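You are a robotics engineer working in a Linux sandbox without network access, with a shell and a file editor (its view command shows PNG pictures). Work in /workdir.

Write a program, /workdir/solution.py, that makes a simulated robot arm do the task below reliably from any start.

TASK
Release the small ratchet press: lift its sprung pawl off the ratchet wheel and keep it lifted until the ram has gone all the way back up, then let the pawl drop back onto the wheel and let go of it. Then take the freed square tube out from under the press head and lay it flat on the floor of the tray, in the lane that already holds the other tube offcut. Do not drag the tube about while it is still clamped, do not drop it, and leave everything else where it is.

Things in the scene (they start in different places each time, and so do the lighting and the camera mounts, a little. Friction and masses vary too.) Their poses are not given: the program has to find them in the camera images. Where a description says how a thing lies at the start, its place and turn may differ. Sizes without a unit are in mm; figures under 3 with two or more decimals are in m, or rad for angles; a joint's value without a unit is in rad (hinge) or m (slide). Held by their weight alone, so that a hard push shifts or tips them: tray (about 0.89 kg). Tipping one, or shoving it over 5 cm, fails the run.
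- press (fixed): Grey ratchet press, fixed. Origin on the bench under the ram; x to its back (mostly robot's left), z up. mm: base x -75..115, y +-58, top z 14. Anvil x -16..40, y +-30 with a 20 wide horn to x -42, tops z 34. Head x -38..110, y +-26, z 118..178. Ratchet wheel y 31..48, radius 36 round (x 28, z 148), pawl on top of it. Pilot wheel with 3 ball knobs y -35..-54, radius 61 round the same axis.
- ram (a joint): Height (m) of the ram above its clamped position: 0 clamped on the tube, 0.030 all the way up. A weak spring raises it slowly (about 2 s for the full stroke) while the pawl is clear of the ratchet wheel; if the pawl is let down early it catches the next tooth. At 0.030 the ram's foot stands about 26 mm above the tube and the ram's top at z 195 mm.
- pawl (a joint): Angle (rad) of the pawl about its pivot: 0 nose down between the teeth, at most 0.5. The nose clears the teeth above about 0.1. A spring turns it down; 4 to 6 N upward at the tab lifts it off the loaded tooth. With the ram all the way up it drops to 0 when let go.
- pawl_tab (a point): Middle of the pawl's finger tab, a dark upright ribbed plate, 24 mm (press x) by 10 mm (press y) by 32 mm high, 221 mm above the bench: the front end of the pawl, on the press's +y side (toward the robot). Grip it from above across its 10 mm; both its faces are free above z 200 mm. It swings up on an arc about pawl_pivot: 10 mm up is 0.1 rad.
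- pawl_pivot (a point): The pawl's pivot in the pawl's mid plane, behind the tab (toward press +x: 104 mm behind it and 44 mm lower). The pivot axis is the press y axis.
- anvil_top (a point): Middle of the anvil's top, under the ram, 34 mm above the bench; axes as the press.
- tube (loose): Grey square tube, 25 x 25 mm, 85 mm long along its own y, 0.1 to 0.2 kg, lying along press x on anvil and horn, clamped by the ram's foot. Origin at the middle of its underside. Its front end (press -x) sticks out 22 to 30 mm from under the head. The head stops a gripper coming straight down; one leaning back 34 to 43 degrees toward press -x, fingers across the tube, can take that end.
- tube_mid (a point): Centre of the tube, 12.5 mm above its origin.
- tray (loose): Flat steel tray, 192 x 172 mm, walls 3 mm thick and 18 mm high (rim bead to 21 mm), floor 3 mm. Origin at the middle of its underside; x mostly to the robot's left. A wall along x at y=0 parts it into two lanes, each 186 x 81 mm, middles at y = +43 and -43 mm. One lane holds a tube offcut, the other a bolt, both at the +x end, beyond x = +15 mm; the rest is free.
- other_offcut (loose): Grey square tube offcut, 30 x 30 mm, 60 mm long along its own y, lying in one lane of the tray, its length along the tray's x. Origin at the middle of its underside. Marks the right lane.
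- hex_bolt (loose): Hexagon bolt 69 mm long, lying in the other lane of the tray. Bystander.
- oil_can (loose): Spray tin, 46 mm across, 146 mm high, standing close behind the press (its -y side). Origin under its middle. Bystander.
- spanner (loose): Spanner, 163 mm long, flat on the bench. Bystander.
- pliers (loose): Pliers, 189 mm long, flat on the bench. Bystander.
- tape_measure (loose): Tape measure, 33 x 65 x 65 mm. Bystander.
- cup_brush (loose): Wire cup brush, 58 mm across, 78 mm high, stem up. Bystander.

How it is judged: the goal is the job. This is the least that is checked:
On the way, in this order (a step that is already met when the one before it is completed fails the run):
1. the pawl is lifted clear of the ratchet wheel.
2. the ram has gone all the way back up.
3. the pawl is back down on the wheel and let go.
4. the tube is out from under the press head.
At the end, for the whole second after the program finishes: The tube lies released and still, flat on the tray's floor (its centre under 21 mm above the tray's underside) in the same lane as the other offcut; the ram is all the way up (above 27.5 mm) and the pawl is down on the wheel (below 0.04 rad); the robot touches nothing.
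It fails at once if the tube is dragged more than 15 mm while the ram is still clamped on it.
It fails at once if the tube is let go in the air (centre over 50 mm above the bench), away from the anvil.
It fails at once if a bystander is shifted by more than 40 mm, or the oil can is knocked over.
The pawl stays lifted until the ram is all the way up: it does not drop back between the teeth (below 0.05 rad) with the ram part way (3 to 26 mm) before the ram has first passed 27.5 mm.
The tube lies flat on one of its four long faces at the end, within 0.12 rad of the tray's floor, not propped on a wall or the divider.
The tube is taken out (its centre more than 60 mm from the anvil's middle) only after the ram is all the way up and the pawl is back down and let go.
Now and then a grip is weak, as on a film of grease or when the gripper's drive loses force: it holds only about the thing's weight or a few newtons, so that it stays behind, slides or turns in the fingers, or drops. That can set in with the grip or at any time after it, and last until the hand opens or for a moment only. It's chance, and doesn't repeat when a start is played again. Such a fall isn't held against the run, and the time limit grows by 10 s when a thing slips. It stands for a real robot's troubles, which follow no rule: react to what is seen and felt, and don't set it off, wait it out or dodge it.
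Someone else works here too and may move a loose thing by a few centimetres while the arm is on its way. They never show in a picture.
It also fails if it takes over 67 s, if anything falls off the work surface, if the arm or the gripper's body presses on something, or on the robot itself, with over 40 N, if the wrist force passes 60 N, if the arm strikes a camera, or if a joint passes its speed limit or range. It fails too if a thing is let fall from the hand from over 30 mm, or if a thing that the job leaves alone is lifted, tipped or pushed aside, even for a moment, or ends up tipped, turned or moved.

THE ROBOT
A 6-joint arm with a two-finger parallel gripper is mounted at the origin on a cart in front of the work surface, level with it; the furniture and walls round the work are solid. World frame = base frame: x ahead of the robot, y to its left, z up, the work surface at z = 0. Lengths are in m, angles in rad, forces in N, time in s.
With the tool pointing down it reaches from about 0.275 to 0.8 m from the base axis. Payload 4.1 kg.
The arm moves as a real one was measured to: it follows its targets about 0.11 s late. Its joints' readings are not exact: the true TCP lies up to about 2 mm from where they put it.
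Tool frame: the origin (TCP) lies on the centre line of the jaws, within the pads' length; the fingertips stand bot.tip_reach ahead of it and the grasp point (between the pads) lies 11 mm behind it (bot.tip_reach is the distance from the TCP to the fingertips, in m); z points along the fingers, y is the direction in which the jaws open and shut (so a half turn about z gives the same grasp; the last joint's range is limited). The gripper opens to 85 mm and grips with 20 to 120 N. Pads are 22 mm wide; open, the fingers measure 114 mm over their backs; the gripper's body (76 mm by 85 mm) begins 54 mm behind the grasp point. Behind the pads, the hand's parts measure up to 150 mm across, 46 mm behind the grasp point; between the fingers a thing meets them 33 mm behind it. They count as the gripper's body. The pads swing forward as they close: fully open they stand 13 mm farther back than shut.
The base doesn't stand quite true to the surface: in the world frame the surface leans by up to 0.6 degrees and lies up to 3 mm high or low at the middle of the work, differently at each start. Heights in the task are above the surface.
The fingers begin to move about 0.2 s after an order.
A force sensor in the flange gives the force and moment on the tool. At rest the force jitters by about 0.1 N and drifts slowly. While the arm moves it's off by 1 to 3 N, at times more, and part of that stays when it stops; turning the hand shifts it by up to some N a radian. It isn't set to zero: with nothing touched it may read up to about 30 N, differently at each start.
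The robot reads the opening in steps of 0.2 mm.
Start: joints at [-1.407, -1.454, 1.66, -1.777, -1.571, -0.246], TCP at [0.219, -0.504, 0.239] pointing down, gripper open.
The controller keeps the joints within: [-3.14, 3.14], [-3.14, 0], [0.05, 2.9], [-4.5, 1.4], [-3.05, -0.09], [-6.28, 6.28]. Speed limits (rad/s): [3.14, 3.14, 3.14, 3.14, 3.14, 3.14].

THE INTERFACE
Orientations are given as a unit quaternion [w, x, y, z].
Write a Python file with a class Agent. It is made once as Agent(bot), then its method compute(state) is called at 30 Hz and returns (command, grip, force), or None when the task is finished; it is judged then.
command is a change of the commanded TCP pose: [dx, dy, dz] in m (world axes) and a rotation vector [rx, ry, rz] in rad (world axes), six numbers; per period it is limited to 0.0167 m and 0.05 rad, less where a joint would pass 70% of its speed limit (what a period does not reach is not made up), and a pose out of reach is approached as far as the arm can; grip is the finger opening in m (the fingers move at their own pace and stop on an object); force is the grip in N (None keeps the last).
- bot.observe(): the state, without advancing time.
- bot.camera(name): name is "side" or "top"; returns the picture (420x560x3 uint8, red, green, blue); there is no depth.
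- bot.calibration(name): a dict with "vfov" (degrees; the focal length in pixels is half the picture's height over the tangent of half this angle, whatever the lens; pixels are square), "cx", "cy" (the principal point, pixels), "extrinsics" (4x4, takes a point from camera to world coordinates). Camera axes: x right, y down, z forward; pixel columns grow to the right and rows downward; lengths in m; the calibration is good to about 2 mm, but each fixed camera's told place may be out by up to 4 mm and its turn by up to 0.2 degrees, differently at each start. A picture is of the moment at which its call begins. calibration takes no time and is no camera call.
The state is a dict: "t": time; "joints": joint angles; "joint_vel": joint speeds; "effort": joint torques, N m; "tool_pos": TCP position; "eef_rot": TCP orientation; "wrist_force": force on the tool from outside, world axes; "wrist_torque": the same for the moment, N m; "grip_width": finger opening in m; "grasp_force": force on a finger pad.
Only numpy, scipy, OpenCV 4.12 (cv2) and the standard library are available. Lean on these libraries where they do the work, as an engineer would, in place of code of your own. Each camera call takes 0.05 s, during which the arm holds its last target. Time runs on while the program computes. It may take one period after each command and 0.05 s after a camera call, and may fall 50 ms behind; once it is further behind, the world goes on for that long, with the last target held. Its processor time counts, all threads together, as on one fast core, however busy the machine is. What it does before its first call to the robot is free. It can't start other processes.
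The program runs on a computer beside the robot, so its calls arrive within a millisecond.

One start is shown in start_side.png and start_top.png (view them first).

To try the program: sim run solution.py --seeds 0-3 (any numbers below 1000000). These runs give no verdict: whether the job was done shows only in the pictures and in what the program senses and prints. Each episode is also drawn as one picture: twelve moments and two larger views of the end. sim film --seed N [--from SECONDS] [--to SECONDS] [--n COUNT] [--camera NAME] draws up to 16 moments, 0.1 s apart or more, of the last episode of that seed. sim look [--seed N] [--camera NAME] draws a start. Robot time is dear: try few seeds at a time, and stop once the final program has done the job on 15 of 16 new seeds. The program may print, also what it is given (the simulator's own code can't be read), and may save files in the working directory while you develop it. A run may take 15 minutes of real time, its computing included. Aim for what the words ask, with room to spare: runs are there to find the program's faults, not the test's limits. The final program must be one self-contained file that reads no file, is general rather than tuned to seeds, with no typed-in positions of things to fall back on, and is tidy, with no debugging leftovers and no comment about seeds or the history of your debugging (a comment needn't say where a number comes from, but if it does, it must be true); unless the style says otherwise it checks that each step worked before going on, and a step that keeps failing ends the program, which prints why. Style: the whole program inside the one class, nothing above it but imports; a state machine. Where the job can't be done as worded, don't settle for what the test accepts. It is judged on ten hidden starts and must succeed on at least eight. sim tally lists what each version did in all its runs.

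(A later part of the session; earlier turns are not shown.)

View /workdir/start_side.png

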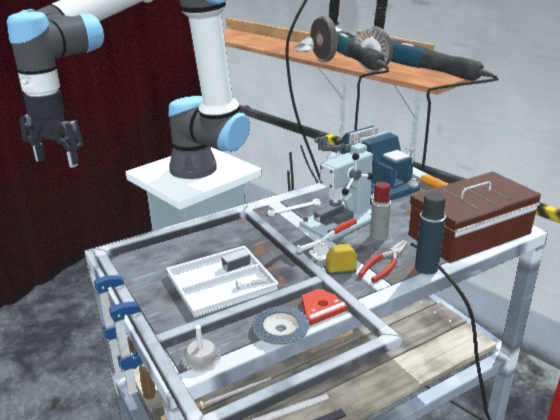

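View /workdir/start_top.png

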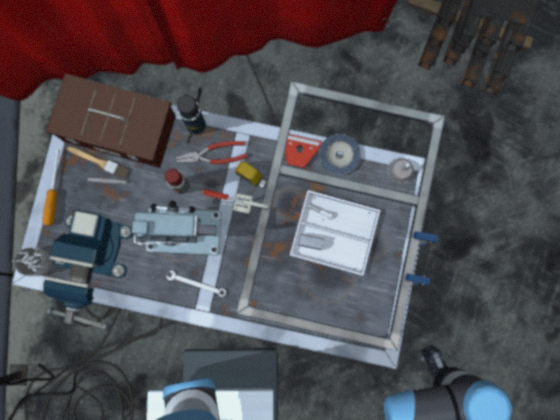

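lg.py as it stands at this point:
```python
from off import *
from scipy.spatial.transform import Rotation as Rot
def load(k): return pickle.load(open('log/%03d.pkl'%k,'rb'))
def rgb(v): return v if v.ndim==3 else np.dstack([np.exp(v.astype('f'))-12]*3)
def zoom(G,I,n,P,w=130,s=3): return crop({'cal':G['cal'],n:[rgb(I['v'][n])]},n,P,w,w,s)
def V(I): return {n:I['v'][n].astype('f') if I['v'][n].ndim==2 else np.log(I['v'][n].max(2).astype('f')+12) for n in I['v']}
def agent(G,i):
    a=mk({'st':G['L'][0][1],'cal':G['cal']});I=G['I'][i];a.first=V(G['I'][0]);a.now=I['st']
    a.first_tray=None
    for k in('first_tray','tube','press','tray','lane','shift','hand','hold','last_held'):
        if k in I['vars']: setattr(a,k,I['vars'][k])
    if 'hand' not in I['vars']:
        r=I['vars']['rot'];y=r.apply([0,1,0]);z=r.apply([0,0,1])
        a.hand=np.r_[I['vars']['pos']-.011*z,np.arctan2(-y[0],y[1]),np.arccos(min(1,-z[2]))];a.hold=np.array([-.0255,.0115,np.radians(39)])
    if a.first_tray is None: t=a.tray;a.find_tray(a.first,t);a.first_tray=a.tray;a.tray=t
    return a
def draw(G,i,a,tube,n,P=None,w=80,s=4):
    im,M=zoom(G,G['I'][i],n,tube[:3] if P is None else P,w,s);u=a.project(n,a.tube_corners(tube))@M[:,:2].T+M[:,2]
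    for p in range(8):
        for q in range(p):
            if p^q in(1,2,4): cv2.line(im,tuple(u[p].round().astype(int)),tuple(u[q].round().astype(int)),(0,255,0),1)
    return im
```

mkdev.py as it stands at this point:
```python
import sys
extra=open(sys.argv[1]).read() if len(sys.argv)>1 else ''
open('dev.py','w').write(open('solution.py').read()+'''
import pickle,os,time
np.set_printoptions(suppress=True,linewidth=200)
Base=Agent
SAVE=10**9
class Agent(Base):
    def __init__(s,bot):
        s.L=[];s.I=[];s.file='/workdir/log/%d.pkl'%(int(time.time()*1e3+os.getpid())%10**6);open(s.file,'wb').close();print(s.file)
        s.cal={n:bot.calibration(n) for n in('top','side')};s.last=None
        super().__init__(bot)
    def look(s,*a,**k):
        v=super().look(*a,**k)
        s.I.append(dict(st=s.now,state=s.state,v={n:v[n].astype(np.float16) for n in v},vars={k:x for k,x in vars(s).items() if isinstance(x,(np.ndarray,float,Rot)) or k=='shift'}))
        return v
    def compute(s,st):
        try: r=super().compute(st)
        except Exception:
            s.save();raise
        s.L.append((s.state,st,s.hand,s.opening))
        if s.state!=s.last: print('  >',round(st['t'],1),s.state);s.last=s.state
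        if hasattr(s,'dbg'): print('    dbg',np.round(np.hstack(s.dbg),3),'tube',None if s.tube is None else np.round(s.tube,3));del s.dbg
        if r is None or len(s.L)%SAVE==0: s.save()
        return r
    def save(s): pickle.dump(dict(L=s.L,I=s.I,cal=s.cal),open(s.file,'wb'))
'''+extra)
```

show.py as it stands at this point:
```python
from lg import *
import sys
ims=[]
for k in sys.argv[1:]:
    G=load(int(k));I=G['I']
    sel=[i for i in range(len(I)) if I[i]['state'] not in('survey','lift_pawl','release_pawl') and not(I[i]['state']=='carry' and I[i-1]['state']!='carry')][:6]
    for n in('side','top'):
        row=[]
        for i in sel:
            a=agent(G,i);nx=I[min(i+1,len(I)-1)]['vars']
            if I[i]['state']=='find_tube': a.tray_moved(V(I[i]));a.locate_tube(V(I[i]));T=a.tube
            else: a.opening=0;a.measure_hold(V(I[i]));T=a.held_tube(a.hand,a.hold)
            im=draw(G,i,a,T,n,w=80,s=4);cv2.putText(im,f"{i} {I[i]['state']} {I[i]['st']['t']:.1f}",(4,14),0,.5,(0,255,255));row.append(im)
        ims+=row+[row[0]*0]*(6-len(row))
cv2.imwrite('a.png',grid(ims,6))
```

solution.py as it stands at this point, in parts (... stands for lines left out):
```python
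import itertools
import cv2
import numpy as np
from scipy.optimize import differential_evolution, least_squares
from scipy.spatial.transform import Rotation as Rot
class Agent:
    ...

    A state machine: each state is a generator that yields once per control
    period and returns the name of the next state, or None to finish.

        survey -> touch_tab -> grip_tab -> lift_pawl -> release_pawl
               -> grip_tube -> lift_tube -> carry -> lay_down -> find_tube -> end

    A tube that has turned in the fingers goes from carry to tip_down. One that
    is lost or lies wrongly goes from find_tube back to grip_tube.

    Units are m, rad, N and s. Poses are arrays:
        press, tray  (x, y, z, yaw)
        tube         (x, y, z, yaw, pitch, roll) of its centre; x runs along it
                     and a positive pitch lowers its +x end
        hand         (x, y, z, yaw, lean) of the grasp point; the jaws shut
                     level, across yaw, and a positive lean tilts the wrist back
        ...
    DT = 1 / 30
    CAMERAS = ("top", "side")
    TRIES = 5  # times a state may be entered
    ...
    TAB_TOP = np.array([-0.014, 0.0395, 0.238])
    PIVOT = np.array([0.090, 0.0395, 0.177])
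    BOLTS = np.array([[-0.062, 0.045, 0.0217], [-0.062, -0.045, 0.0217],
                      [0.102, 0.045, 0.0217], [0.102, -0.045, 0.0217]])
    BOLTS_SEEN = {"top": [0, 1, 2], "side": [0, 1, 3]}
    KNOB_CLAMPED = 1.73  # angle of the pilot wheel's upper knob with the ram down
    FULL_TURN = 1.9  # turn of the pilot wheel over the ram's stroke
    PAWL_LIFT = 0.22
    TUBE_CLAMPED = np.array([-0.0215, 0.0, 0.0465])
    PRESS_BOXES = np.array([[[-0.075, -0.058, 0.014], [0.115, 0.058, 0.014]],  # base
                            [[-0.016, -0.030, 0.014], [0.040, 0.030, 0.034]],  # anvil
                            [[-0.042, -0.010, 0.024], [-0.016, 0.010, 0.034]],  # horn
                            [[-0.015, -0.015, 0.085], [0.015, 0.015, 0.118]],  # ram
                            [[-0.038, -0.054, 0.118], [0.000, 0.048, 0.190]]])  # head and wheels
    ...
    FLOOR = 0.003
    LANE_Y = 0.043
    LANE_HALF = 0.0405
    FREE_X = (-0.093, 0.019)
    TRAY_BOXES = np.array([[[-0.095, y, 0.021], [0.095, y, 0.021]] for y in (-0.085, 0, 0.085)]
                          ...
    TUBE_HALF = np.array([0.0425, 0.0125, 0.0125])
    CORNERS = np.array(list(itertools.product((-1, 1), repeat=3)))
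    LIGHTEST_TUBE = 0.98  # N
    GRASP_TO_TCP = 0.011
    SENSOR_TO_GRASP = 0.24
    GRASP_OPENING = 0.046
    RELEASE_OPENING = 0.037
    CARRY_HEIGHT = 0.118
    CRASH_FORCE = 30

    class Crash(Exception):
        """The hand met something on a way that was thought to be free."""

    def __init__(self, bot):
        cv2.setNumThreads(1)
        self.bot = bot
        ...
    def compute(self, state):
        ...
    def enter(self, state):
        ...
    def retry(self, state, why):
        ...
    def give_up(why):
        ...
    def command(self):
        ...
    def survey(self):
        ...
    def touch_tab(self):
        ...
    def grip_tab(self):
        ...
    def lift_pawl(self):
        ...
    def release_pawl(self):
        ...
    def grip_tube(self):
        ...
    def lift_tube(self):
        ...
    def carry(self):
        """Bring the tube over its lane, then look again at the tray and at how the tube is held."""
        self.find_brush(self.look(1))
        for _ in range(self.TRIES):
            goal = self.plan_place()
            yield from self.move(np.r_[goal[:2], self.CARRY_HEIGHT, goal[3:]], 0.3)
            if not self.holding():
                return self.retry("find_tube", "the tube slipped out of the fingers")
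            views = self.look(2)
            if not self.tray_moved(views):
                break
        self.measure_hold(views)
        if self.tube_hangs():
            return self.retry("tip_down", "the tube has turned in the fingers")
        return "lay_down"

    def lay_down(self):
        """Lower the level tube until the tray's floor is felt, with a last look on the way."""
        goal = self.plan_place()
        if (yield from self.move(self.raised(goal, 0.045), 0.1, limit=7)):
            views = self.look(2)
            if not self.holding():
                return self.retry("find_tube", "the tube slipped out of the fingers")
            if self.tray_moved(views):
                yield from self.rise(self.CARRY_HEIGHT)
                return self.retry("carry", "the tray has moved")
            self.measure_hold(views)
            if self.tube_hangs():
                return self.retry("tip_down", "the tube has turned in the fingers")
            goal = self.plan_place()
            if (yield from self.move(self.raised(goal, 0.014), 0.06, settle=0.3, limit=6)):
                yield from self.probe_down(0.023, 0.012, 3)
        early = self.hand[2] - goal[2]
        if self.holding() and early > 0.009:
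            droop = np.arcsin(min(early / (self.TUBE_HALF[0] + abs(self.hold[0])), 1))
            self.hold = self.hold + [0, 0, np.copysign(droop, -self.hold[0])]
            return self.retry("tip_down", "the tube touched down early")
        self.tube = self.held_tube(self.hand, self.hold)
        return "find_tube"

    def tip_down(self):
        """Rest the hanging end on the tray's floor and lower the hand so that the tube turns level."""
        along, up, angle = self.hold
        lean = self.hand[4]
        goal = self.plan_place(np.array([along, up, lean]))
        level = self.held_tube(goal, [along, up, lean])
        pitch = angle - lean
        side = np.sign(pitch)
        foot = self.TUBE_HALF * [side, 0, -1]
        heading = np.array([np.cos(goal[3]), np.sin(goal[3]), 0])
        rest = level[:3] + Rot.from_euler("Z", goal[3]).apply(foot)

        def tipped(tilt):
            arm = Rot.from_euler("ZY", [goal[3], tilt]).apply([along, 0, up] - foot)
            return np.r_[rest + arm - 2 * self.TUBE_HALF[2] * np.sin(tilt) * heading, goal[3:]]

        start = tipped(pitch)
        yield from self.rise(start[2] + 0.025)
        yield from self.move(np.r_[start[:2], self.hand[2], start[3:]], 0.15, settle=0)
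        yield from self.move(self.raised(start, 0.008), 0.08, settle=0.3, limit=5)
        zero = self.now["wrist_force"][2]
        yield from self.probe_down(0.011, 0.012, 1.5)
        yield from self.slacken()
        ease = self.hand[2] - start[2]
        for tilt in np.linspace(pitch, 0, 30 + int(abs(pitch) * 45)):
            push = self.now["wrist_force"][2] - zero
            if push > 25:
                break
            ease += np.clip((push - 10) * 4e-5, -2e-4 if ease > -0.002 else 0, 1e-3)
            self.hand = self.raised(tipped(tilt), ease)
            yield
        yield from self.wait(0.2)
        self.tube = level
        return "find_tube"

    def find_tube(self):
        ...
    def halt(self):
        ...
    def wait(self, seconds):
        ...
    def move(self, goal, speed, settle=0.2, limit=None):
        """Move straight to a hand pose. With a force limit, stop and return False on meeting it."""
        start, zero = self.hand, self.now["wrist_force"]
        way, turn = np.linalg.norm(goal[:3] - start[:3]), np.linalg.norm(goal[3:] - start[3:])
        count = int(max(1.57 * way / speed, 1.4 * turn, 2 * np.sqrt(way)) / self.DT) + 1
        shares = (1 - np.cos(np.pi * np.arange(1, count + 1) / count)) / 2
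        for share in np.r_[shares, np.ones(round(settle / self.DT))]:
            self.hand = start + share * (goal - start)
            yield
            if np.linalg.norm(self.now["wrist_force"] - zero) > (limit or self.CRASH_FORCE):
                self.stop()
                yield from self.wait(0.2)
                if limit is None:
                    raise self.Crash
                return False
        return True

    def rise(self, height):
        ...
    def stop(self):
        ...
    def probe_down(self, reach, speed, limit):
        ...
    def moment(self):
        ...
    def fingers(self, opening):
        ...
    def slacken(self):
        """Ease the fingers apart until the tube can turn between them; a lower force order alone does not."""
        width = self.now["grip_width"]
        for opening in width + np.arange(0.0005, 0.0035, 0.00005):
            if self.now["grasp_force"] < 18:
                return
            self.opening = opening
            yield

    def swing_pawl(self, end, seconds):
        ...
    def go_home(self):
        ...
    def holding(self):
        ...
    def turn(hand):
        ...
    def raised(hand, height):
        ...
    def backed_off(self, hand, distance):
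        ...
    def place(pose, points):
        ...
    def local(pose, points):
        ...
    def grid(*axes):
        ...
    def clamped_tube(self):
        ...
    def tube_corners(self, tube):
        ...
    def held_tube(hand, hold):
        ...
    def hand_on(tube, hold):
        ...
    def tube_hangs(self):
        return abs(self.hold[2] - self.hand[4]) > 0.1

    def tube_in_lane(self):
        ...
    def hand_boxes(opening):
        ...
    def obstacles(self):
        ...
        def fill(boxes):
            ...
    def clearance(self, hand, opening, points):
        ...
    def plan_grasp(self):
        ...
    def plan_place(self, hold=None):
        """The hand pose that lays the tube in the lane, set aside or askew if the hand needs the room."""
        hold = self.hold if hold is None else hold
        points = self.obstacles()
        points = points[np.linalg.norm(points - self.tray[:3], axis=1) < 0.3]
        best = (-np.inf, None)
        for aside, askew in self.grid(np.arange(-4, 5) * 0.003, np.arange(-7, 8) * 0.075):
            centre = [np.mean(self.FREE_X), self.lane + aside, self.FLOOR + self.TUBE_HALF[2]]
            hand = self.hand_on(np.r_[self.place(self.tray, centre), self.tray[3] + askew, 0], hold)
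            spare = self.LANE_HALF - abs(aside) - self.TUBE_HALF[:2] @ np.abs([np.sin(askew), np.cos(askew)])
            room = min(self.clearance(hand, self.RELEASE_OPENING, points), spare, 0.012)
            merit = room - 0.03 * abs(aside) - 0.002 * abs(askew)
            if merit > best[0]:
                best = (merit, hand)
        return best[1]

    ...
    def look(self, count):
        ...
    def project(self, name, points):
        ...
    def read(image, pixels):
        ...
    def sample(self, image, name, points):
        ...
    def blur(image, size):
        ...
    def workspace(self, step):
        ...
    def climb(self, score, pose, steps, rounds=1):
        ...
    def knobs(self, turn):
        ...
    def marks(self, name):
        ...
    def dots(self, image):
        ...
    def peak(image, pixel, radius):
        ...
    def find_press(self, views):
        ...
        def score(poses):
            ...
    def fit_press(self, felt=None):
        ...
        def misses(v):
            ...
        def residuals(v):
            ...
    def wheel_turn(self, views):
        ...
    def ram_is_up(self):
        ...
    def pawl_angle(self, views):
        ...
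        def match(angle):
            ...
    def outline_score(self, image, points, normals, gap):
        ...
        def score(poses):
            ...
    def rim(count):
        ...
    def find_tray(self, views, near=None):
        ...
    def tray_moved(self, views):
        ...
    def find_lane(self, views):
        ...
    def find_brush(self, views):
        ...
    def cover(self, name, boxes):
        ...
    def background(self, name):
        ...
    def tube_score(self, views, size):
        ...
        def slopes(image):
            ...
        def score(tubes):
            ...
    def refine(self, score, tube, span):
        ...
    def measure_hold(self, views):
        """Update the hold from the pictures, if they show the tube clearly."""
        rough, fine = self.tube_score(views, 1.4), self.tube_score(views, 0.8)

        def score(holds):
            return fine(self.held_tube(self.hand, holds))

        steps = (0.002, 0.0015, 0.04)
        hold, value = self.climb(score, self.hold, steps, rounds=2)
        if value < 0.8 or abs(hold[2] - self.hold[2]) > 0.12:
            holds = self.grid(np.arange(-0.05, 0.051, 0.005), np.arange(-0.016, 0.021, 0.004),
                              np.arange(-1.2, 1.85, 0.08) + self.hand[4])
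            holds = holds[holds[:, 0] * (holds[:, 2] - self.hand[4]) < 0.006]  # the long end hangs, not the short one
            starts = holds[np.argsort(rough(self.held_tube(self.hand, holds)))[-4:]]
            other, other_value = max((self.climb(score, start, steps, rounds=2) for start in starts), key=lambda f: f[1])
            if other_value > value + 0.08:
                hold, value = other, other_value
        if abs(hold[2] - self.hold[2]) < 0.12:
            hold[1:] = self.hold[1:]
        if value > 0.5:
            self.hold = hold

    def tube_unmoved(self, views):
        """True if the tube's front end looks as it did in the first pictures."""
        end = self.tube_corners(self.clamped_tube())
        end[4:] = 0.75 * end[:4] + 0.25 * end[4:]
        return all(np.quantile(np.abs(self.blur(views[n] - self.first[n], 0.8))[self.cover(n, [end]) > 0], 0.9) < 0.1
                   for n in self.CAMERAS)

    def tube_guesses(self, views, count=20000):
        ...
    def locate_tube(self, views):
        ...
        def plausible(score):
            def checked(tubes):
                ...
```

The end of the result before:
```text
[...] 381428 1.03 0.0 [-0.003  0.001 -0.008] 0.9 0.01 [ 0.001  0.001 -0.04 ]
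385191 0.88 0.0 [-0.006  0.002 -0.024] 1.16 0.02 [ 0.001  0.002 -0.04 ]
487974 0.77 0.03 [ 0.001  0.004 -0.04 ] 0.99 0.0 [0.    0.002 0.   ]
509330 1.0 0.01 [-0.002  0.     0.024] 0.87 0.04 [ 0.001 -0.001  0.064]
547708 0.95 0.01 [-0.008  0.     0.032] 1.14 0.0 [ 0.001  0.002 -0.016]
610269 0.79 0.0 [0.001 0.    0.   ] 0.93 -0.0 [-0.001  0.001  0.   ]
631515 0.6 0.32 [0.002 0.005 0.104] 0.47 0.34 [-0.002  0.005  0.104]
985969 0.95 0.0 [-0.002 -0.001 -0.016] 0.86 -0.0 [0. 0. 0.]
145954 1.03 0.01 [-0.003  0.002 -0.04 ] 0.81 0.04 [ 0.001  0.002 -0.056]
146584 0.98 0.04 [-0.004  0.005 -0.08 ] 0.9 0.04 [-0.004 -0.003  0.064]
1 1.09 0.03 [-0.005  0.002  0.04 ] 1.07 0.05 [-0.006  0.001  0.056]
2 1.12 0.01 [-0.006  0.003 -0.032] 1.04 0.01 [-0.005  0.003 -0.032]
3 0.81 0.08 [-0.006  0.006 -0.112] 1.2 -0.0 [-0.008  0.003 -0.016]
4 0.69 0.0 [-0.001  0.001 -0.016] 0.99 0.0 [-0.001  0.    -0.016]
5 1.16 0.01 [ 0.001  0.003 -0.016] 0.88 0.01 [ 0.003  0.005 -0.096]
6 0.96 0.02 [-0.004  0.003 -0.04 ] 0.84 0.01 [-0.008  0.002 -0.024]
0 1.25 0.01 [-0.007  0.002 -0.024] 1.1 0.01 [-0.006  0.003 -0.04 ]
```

```bash
cd /workdir; python3 - <<'E'
s=open('solution.py').read()
def rep(a,b):
    global s
    assert a in s,a
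    s=s.replace(a,b)
def between(a,b,new):
    global s
    i=s.index(a);j=s.index(b,i) if b else len(s);s=s[:i]+new+s[j:]
rep("np.arange(-4, 5) * 0.003, np.arange(-7, 8) * 0.075","np.arange(-3, 4) * 0.003, np.arange(-3, 4) * 0.1")
between("        steps = (0.002, 0.0015, 0.04)","    def tube_unmoved",'''        hold, value = self.climb(score, self.hold, (0.002, 0.0007, 0), rounds=2)
        hold[1] = self.hold[1]
        starts = [self.hold]
        if value < 0.85:
            holds = self.grid(np.arange(-0.05, 0.051, 0.005), np.arange(-0.016, 0.021, 0.004),
                              np.arange(-1.2, 1.85, 0.08) + self.hand[4])
            holds = holds[holds[:, 0] * (holds[:, 2] - self.hand[4]) < 0.006]  # the long end hangs, not the short one
            starts += list(holds[np.argsort(rough(self.held_tube(self.hand, holds)))[-4:]])
        slipped, slipped_value = max((self.climb(score, start, (0.002, 0.0015, 0.04), rounds=2) for start in starts),
                                     key=lambda f: f[1])
        if slipped_value > value + 0.15:
            hold, value = slipped, slipped_value
        if value > 0.5:
            self.hold = hold

''')
rep('''"""Update the hold from the pictures, if they show the tube clearly."""''','''"""Update the hold if the pictures show the tube clearly; a turn must fit them much better than none."""''')
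rep("return abs(self.hold[2] - self.hand[4]) > 0.1","return abs(self.hold[2] - self.hand[4]) > 0.07")
rep('''            return self.retry("tip_down", "the tube has turned in the fingers")
        return "lay_down"
''','''            return self.retry("tip_down", "the tube has turned in the fingers")
        cramped = self.clearance(self.plan_place(), self.RELEASE_OPENING, self.obstacles()) < 0.009
        if cramped and self.hand[4] > self.CRAMPED_LEAN + 0.1:
            yield from self.move(np.r_[self.hand[:4], self.CRAMPED_LEAN], 0.1, settle=0)
            return self.retry("tip_down", "there is no room behind the lane for a leaning hand")
        return "lay_down"
''')
rep("    CRASH_FORCE = 30\n","    CRAMPED_LEAN = 0.3\n    CRASH_FORCE = 30\n")
rep('''    A tube that has turned in the fingers goes from carry to tip_down. One that
    is lost or lies wrongly goes from find_tube back to grip_tube.
''','''    tip_down takes the place of lay_down if the tube has turned in the fingers,
    or if the hand must stand more upright to clear the cup brush. A tube that
    is lost or lies wrongly goes from find_tube back to grip_tube.
''')
open('solution.py','w').write(s)
E
python3 - <<'E'
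from lg import *
import re
for k in re.findall(r'log/(\d+)',open('o.txt').read())+['985969','145954','146584','1','2','3','4','5','6','0','38693','212408','860492','860869','62147','61391']:
    G=load(int(k));I=G['I'];o=[]
    for i in ([i for i in range(len(I)) if I[i]['state'] in('carry','lay_down') and I[i-1]['state']=='carry'][-2:] or [12,13]):
        a=agent(G,i);h=a.hold.copy();a.measure_hold(V(I[i]));o+=[a.hold-h]
    print(k,*o,round(a.clearance(a.plan_place(),.037,a.obstacles())*1e3,1))
E
for s in 2-2 20-20 111-111; do sim run solution.py --seeds $s | grep -v printed; done; sim tally solution.py | tail -1
```

```text
220260 [-0.005  0.     0.   ] [0. 0. 0.] 13.5
220352 [-0.005  0.     0.   ] [-0.001  0.     0.   ] 13.5
220311 [0. 0. 0.] [0. 0. 0.] 13.5
220208 [-0.005  0.     0.   ] [0. 0. 0.] 13.5
366722 [-0.005  0.     0.   ] [0.001 0.    0.   ] 13.5
381428 [-0.003  0.     0.   ] [0.002 0.    0.   ] 13.5
385191 [-0.007  0.     0.   ] [0.001 0.    0.   ] 13.5
487974 [-0.001  0.     0.   ] [0. 0. 0.] 13.5
509330 [-0.002  0.     0.   ] [0.002 0.    0.   ] 13.5
547708 [-0.008  0.     0.   ] [0.002 0.    0.   ] 13.5
610269 [0.001 0.    0.   ] [-0.001  0.     0.   ] 13.5
631515 [0.001 0.006 0.096] [-0.002  0.006  0.104] 13.5
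985969 [-0.002  0.     0.   ] [0. 0. 0.] 13.5
145954 [-0.005  0.     0.   ] [0. 0. 0.] 13.5
146584 [-0.005  0.     0.   ] [-0.003  0.     0.   ] 13.5
1 [-0.004  0.     0.   ] [-0.006  0.     0.   ] 13.4
2 [-0.006  0.     0.   ] [-0.006  0.     0.   ] 13.4
3 [-0.008  0.     0.   ] [-0.008  0.     0.   ] 12.1
4 [-0.001  0.     0.   ] [-0.001  0.     0.   ] 13.5
5 [0. 0. 0.] [0.001 0.    0.   ] 13.5
6 [-0.006  0.     0.   ] [-0.008  0.     0.   ] 12.1
0 [-0.007  0.     0.   ] [-0.007  0.     0.   ] 12.7
38693 [0. 0. 0.] [-0.001  0.     0.   ] 13.5
212408 [0.001 0.    0.   ] [-0.001  0.     0.   ] 13.5
860492 [-0.016  0.002  1.32 ] -2.0
860869 [-0.021  0.005  1.336] -2.0
62147 [-0.017  0.006  1.16 ] -2.0
61391 [-0.011  0.001  0.984] -2.0
seed 2: ran (33.73 s, 0.3 s of it while the program computed)
  peaks (forces smoothed over 0.04 s; joint_speed as a share of its limit): {'wrist_N': 7.83, 'joint_speed': 0.51}
    24.0 s, carry: there is no room behind the lane for a leaning hand.
    Done: the tube lies in the offcut's lane.
seed 2 drawn, picture: /workdir/pics/film_80_2.png
1 run
seed 20: ran (33.14 s, 0.21 s of it while the program computed)
  peaks (forces smoothed over 0.04 s; joint_speed as a share of its limit): {'wrist_N': 12.4, 'joint_speed': 0.44}
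    23.3 s, carry: the tube has turned in the fingers.
    Done: the tube lies in the offcut's lane.
seed 20 drawn, picture: /workdir/pics/film_81_20.png
1 run
seed 111: ran (33.57 s, 0.5 s of it while the program computed)
  peaks (forces smoothed over 0.04 s; joint_speed as a share of its limit): {'wrist_N': 20.57, 'joint_speed': 0.43}
    24.0 s, carry: there is no room behind the lane for a leaning hand.
    Done: the tube lies in the offcut's lane.
seed 111 drawn, picture: /workdir/pics/film_82_111.png
1 run
version 17, solution.py as it stands: 3 runs, on seeds 2,20,111; peak wrist force 21 N, highest fall 0 mm, largest shift of a thing to be left alone 3 mm
```

```bash
cd /workdir; python3 - <<'E'
s=open('solution.py').read()
def between(a,b,new):
    global s
    i=s.index(a);j=s.index(b,i) if b else len(s);s=s[:i]+new+s[j:]
between('''        self.measure_hold(views)
        if self.tube_hangs():
            return self.retry("tip_down", "the tube has turned in the fingers")
        cramped''','''    def lay_down''','''        self.measure_hold(views)
        goal = self.plan_place(np.r_[self.hold[:2], self.hand[4]])
        upright = max(self.CRAMPED_LEAN, self.hold[2] - 1.45)  # the tube must not swing past plumb
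        if self.clearance(goal, self.RELEASE_OPENING, self.obstacles()) < 0.009 and self.hand[4] > upright + 0.1:
            yield from self.move(np.r_[self.hand[:4], upright], 0.1, settle=0)
            return self.retry("tip_down", "there is no room behind the lane for a leaning hand")
        if self.tube_hangs():
            return self.retry("tip_down", "the tube has turned in the fingers")
        return "lay_down"

''')
open('solution.py','w').write(s)
E
python3 mkdev.py; sim run dev.py --seeds 20-20 > o2.txt; grep -v '  > ' o2.txt; sim tally | tail -1; k=$(grep -o 'log/[0-9]*' o2.txt | cut -d/ -f2); python3 show.py $k; python3 - <<E
from lg import *
G=load($k);I=G['I'];i=len(I)-2;a=agent(G,i);f=a.tube_score(V(I[i]),.8);sc=lambda h:f(a.held_tube(a.hand,h))
print(a.hold,a.climb(sc,a.hold,(.002,.0007,0),2),a.climb(sc,a.hold,(.002,.0015,.04),2),I[-1]['vars']['hold'],min(l[1]['grasp_force'] for l in G['L'] if l[0] in('carry','lift_tube')))
L=[l for l in G['L'] if l[0]=='tip_down']
for s,st,h,o in L[::6]: print(s,round(st['t'],2),a.local(a.tray,h[:3]),round(h[3]-a.tray[3],2),st['wrist_force']-L[0][1]['wrist_force'],round(st['grasp_force']))
E
```

View /workdir/a.png

```text
seed 20: ran (33.68 s, 0.35 s of it while the program computed)
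  peaks (forces smoothed over 0.04 s; joint_speed as a share of its limit): {'wrist_N': 32.55, 'joint_speed': 0.44}
  printed:
    /workdir/log/493174.pkl
    24.2 s, carry: there is no room behind the lane for a leaning hand.
    Done: the tube lies in the offcut's lane.
seed 20 drawn, picture: /workdir/pics/film_83_20.png
1 run
The program as it stands hasn't run.
[-0.023  0.011  0.698] (array([-0.025,  0.013,  0.698]), np.float64(1.0611001361438217)) (array([-0.027,  0.01 ,  0.778]), np.float64(1.0753227663606642)) [-0.025  0.011  0.698] 78.98094534873962
tip_down 24.16 [-0.059 -0.036  0.12 ] -0.3 [0. 0. 0.] 79
tip_down 24.36 [-0.058 -0.04   0.12 ] -0.13 [-1.413 -0.321 -0.911] 79
tip_down 24.56 [-0.057 -0.043  0.12 ] 0.0 [-2.668  0.158 -0.88 ] 79
tip_down 24.76 [-0.057 -0.043  0.116] 0.0 [-2.078  0.164  0.213] 79
tip_down 24.96 [-0.057 -0.043  0.105] 0.0 [-3.127  0.075  0.46 ] 79
tip_down 25.16 [-0.057 -0.043  0.09 ] 0.0 [-1.568  0.204 -0.337] 79
tip_down 25.36 [-0.057 -0.043  0.074] 0.0 [-1.938 -0.264 -0.461] 79
tip_down 25.56 [-0.057 -0.043  0.063] 0.0 [-1.753  0.706 -0.499] 79
tip_down 25.76 [-0.057 -0.043  0.059] 0.0 [-1.75   0.674 -0.525] 79
tip_down 25.96 [-0.057 -0.043  0.059] 0.0 [-1.919 -0.103  0.129] 79
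tip_down 26.16 [-0.057 -0.043  0.058] 0.0 [-1.914 -0.362  0.209] 79
tip_down 26.36 [-0.057 -0.043  0.056] 0.0 [-1.557  0.077  0.41 ] 79
tip_down 26.56 [-0.057 -0.043  0.056] 0.0 [-2.805  0.381  4.576] 80
tip_down 26.76 [-0.057 -0.043  0.056] 0.0 [-1.93   0.245  1.654] 40
tip_down 26.96 [-0.057 -0.043  0.056] 0.0 [-2.265  0.452  1.46 ] 27
tip_down 27.16 [-0.057 -0.043  0.055] 0.0 [-1.873  0.401  1.022] 14
tip_down 27.36 [-0.059 -0.043  0.051] 0.0 [-1.722 -0.006  1.444] 2
tip_down 27.56 [-0.06  -0.043  0.047] 0.0 [-1.948  0.567  1.238] 2
tip_down 27.76 [-0.06  -0.043  0.043] 0.0 [-2.362  0.323  0.805] 2
tip_down 27.96 [-0.061 -0.043  0.038] 0.0 [-2.492 -0.273  1.05 ] 2
tip_down 28.16 [-0.062 -0.043  0.034] 0.0 [-1.648 -0.373  1.924] 2
tip_down 28.36 [-0.062 -0.043  0.03 ] 0.0 [-0.74  -0.023  1.315] 2
tip_down 28.56 [-0.062 -0.043  0.027] 0.0 [-3.38   0.841  7.463] 3
tip_down 28.76 [-0.062 -0.043  0.025] 0.0 [-9.437  5.866 32.319] 16
```

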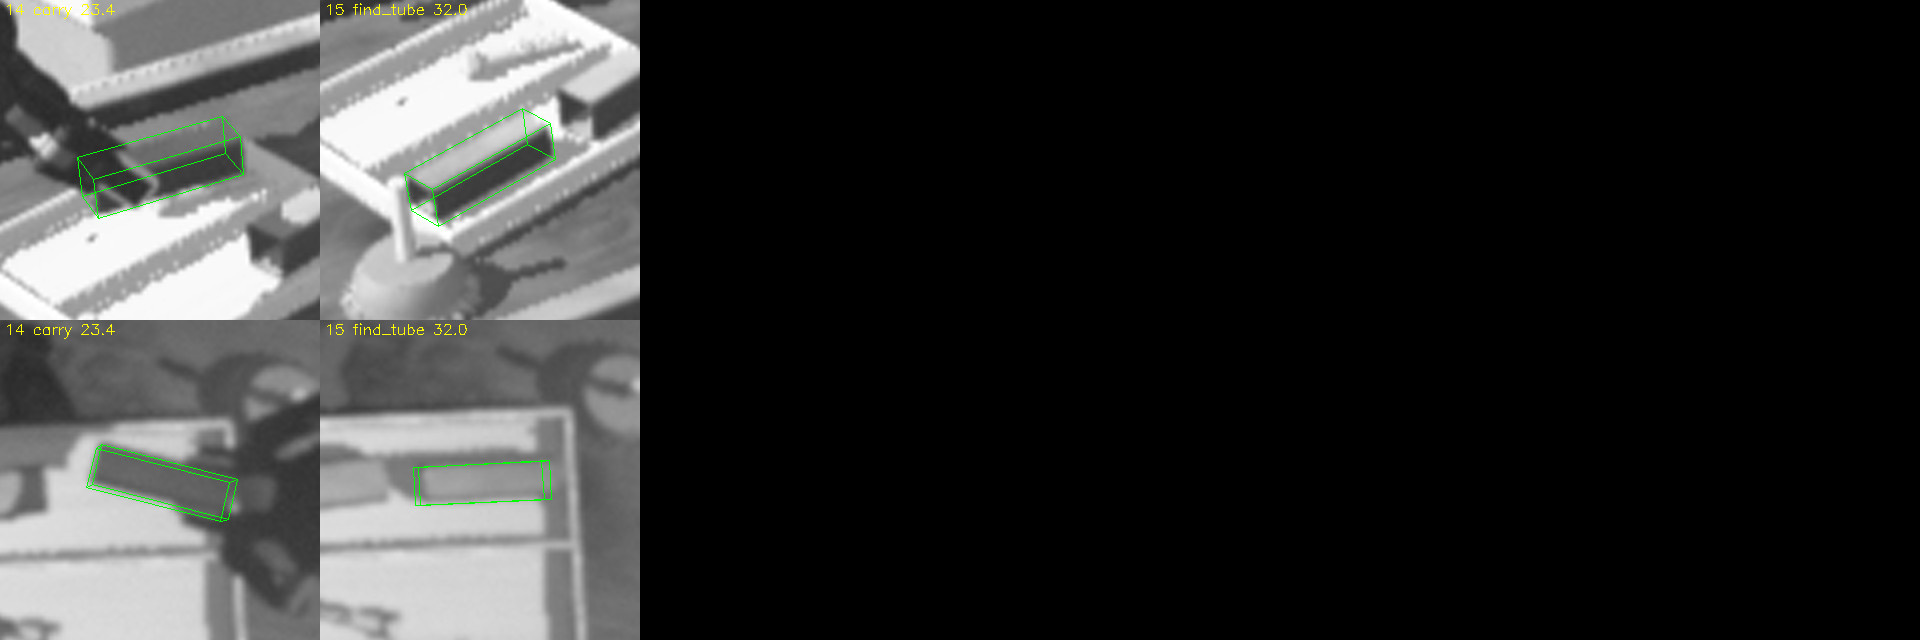

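```bash
cd /workdir; python3 - <<'E'
s=open('solution.py').read()
def rep(a,b):
    global s
    assert a in s,a
    s=s.replace(a,b)
rep("np.linspace(pitch, 0, 30 + int(abs(pitch) * 45))","np.linspace(pitch, np.clip(pitch, -0.13, 0.13), 10 + int(abs(pitch) * 55))")
rep('''        yield from self.wait(0.2)
        self.tube = level''','''        yield from self.wait(0.2)
        if self.now["wrist_force"][2] - zero < 12:
            yield from self.probe_down(0.016, 0.012, 4)
        self.tube = level''')
rep("np.arange(0.0005, 0.0035, 0.00005)","np.arange(0.0007, 0.0035, 0.00003)");rep('["grasp_force"] < 18','["grasp_force"] < 21')
open('solution.py','w').write(s)
E
python3 mkdev.py; (sim run dev.py --seeds 20-20; python3 mkdev.py i3.txt; sim run dev.py --seeds 15-15;sim run dev.py --seeds 111-111) > o2.txt;  grep -v '  > \|^    [0-9]* 2[45]' o2.txt; sim tally | tail -4; python3 - <<E
from lg import *
import re
for k in re.findall(r'log/(\d+)',open('o2.txt').read()):
  G=load(int(k));a=agent(G,-1);L=[l for l in G['L'] if l[0]=='tip_down']
  print([(round(float(a.local(a.tray,h[:3])[2])*1e3),round(float((st['wrist_force']-L[0][1]['wrist_force'])[2])),round(st['grasp_force'])) for s,st,h,o in L[::-7][::-1]])
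E
```

```text
seed 20: ran (33.68 s, 0.55 s of it while the program computed)
  peaks (forces smoothed over 0.04 s; joint_speed as a share of its limit): {'wrist_N': 12.59, 'joint_speed': 0.44}
  printed:
    /workdir/log/587434.pkl
    24.3 s, carry: there is no room behind the lane for a leaning hand.
    Done: the tube lies in the offcut's lane.
seed 20 drawn, picture: /workdir/pics/film_84_20.png
1 run
seed 15: ran (47.33 s, 1.73 s of it while the program computed)
  peaks (forces smoothed over 0.04 s; joint_speed as a share of its limit): {'wrist_N': 11.32, 'joint_speed': 0.55}
  printed:
    /workdir/log/655744.pkl
    26.3 s, carry: the tube slipped out of the fingers.
    29.2 s, find_tube: the tube does not lie flat in the offcut's lane.
    Done: the tube lies in the offcut's lane.
seed 15 drawn, picture: /workdir/pics/film_85_15.png
1 run
seed 111: ran (38.28 s, 0.54 s of it while the program computed)
  peaks (forces smoothed over 0.04 s; joint_speed as a share of its limit): {'wrist_N': 12.09, 'joint_speed': 0.43}
  printed:
    /workdir/log/814072.pkl
    27.7 s, carry: there is no room behind the lane for a leaning hand.
    Done: the tube lies in the offcut's lane.
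seed 111 drawn, picture: /workdir/pics/film_86_111.png
1 run
version 18, dev.py: 1 runs, on seeds 20; peak wrist force 32 N, highest fall 0 mm, largest shift of a thing to be left alone 0 mm
version 19, dev.py: 1 runs, on seeds 20; peak wrist force 13 N, highest fall 0 mm, largest shift of a thing to be left alone 0 mm
version 20, dev.py: 2 runs, on seeds 15,111; peak wrist force 12 N, highest fall 19 mm, largest shift of a thing to be left alone 0 mm
The program as it stands hasn't run.
[(120, 0, 79), (120, 1, 79), (116, 1, 79), (102, 0, 79), (84, 1, 79), (68, 1, 79), (60, 0, 79), (59, 0, 79), (58, 1, 79), (55, 1, 79), (56, 4, 79), (56, 2, 29), (56, 2, 20), (51, 6, 12), (46, 5, 12), (41, 5, 12), (36, 5, 12), (34, 5, 11), (32, 5, 11), (29, 5, 11)]
[]
[(117, -1, 79), (117, -1, 79), (112, 0, 79), (95, 0, 79), (88, -1, 79), (88, 0, 79), (86, 0, 79), (83, 0, 79), (80, 1, 79), (81, 3, 79), (81, 2, 27), (80, 2, 18), (79, 8, 13), (76, 7, 13), (73, 8, 13), (69, 9, 13), (65, 8, 12), (60, 6, 12), (55, 5, 11), (50, 4, 11), (44, 4, 11), (40, 3, 11), (38, 3, 11), (35, 3, 10), (33, 3, 10)]
```

```bash
cd /workdir; sim run solution.py --seeds 3000-3015 > f.txt; grep -v 'drawn\|printed' f.txt | sed 's/(forces.*limit)//'; sim tally solution.py | tail -1; python3 - <<'E'
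import cv2,numpy as np,re
fs=re.findall(r'picture: (\S+)',open('f.txt').read());ims=[]
for f in fs:
    im=cv2.imread(f);a=im[675+130:675+370,110:480];b=im[675+130:675+370,720:1050]
    x=np.hstack([a,b]);x=cv2.convertScaleAbs(x,alpha=1.25);cv2.putText(x,f[-8:-4],(4,16),0,.6,(0,255,255),2);ims.append(x)
ims+=[ims[0]*0]*2
cv2.imwrite('a.png',np.vstack([np.hstack(ims[i:i+3]) for i in range(0,18,3)]))
E
```

View /workdir/a.png

```text
seed 3000: ran (32.3 s, 0.33 s of it while the program computed)
  peaks : {'wrist_N': 12.43, 'joint_speed': 0.43}
    Done: the tube lies in the offcut's lane.
seed 3001: ran (32.28 s, 0.45 s of it while the program computed)
  peaks : {'wrist_N': 14.2, 'joint_speed': 0.41}
    Done: the tube lies in the offcut's lane.
seed 3002: ran (32.41 s, 0.51 s of it while the program computed)
  peaks : {'wrist_N': 13.15, 'joint_speed': 0.35}
    Done: the tube lies in the offcut's lane.
seed 3003: ran (32.06 s, 0.36 s of it while the program computed)
  peaks : {'wrist_N': 11.31, 'joint_speed': 0.44}
    Done: the tube lies in the offcut's lane.
seed 3004: ran (32.41 s, 0.61 s of it while the program computed)
  peaks : {'wrist_N': 15.98, 'joint_speed': 0.43}
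    Done: the tube lies in the offcut's lane.
seed 3005: ran (32.25 s, 1.05 s of it while the program computed)
  peaks : {'wrist_N': 13.67, 'joint_speed': 0.49}
    Done: the tube lies in the offcut's lane.
seed 3006: ran (32.34 s, 0.57 s of it while the program computed)
  peaks : {'wrist_N': 12.76, 'joint_speed': 0.44}
    Done: the tube lies in the offcut's lane.
seed 3007: ran (32.22 s, 0.53 s of it while the program computed)
  peaks : {'wrist_N': 7.49, 'joint_speed': 0.41}
    Done: the tube lies in the offcut's lane.
seed 3008: ran (34.07 s, 0.7 s of it while the program computed)
  peaks : {'wrist_N': 11.78, 'joint_speed': 0.4}
    23.7 s, carry: the tube has turned in the fingers.
    Done: the tube lies in the offcut's lane.
seed 3009: ran (32.47 s, 0.77 s of it while the program computed)
  peaks : {'wrist_N': 15.19, 'joint_speed': 0.5}
    Done: the tube lies in the offcut's lane.
seed 3010: ran (32.25 s, 0.85 s of it while the program computed)
  peaks : {'wrist_N': 11.49, 'joint_speed': 0.4}
    Done: the tube lies in the offcut's lane.
seed 3011: ran (33.37 s, 0.44 s of it while the program computed)
  peaks : {'wrist_N': 12.14, 'joint_speed': 0.43}
    23.9 s, carry: there is no room behind the lane for a leaning hand.
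    Done: the tube lies in the offcut's lane.
seed 3012: ran (32.01 s, 0.57 s of it while the program computed)
  peaks : {'wrist_N': 13.13, 'joint_speed': 0.39}
    Done: the tube lies in the offcut's lane.
seed 3013: ran (32.34 s, 0.71 s of it while the program computed)
  peaks : {'wrist_N': 9.95, 'joint_speed': 0.46}
    Done: the tube lies in the offcut's lane.
seed 3014: ran (31.8 s, 0.4 s of it while the program computed)
  peaks : {'wrist_N': 11.2, 'joint_speed': 0.37}
    Done: the tube lies in the offcut's lane.
seed 3015: ran (33.12 s, 0.79 s of it while the program computed)
  peaks : {'wrist_N': 10.32, 'joint_speed': 0.43}
    Done: the tube lies in the offcut's lane.
16 run
version 21, solution.py as it stands: 16 runs, on seeds 3000-3015; peak wrist force 16 N, highest fall 0 mm, largest shift of a thing to be left alone 0 mm
```

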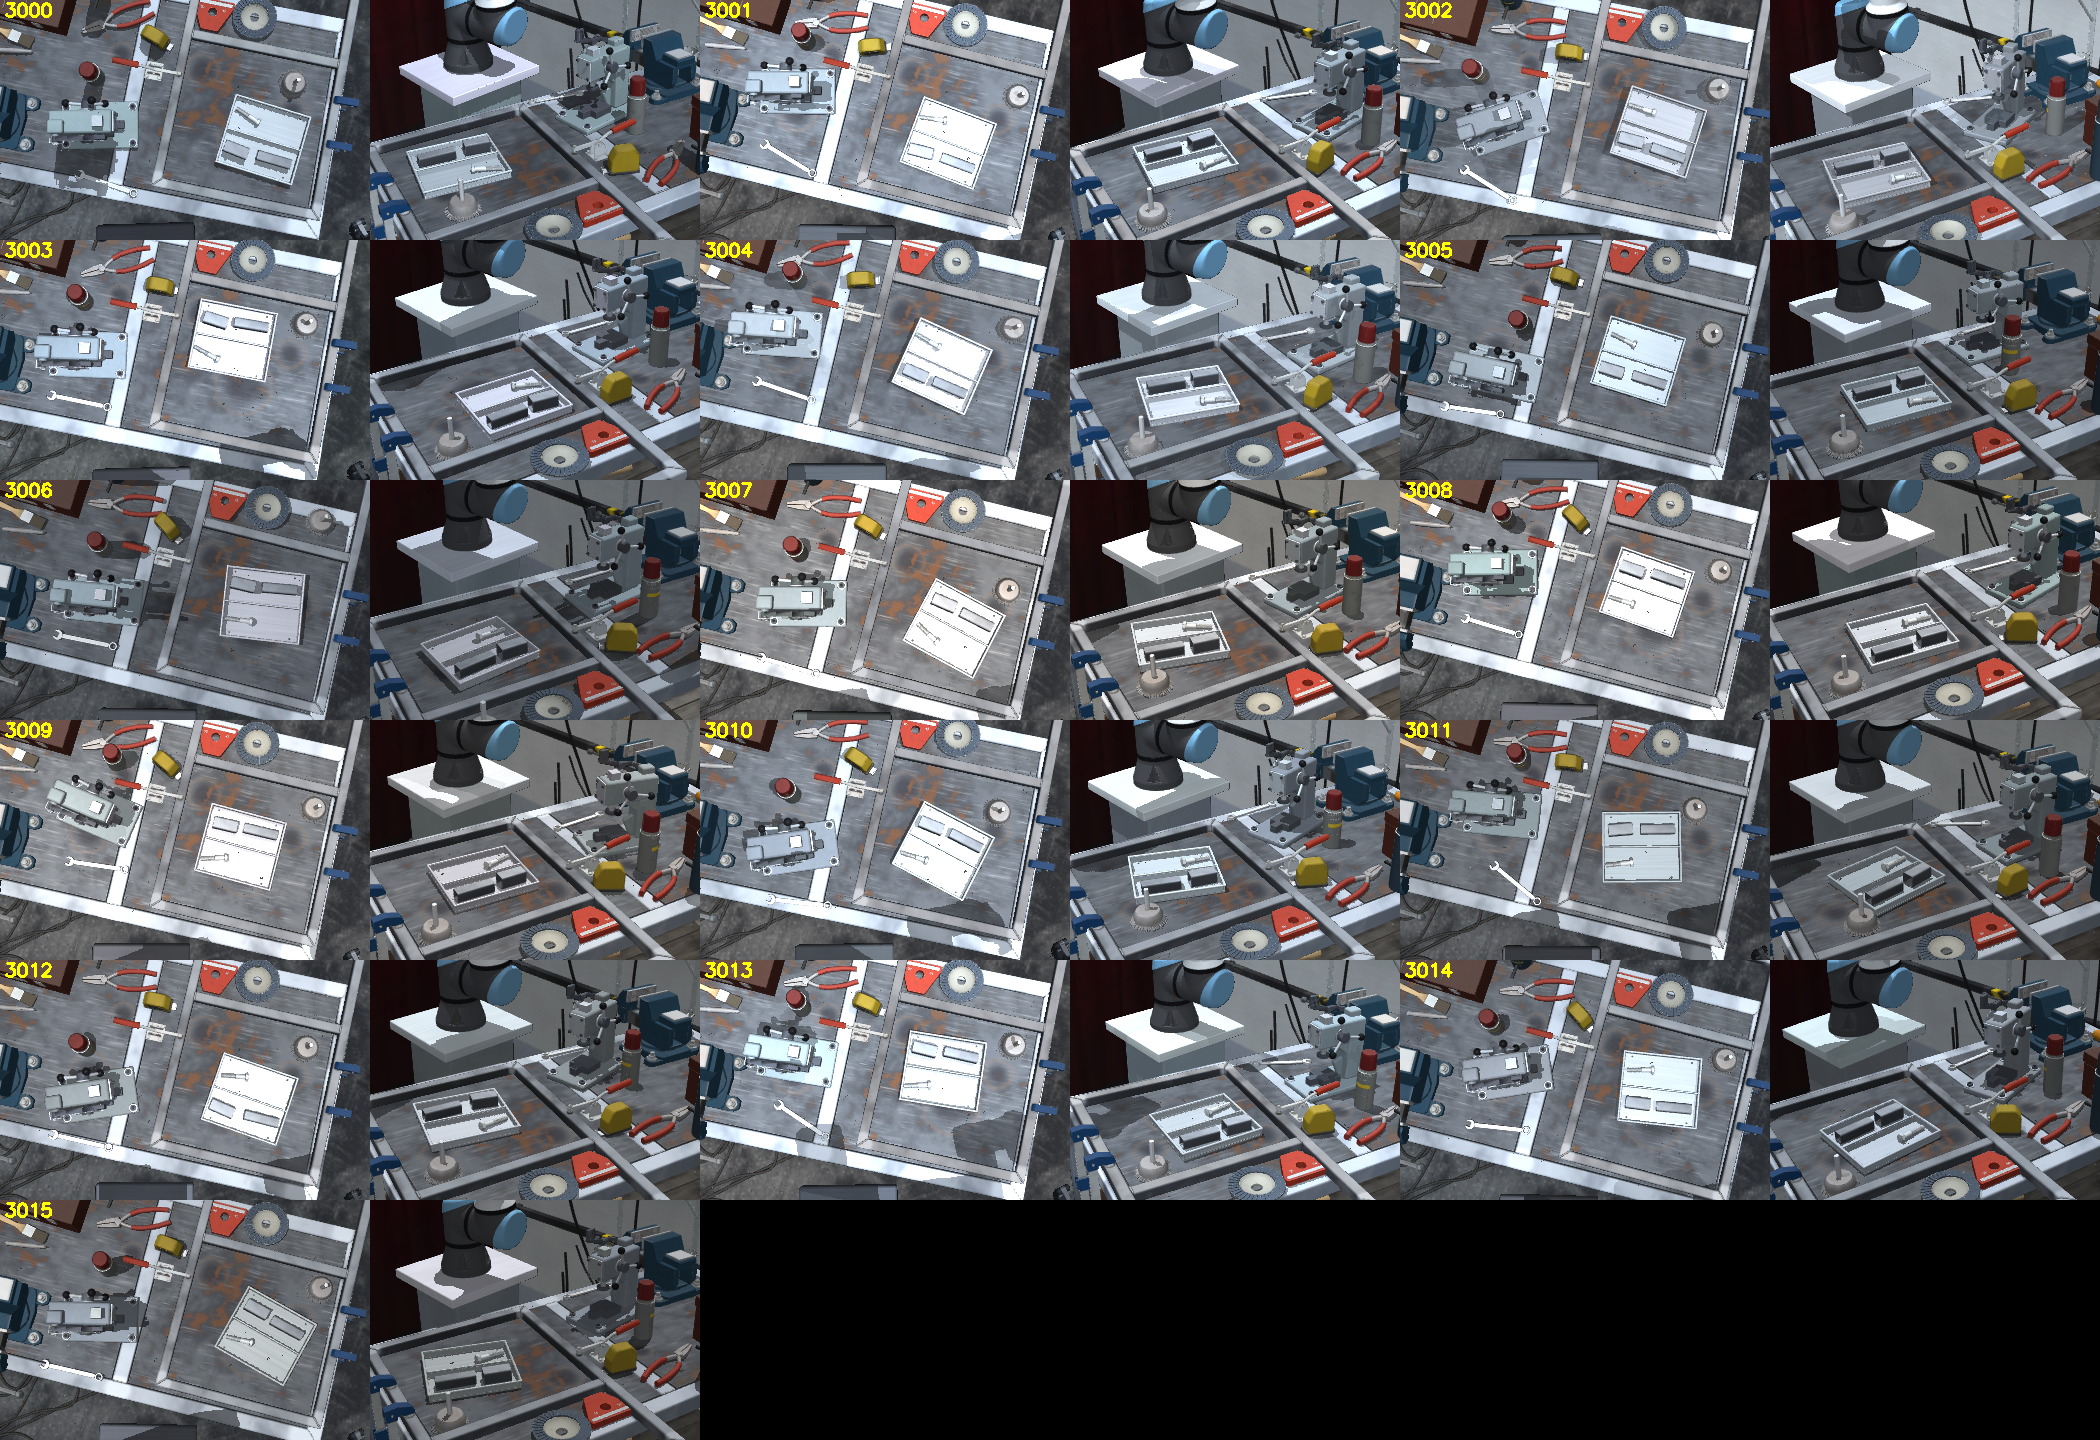

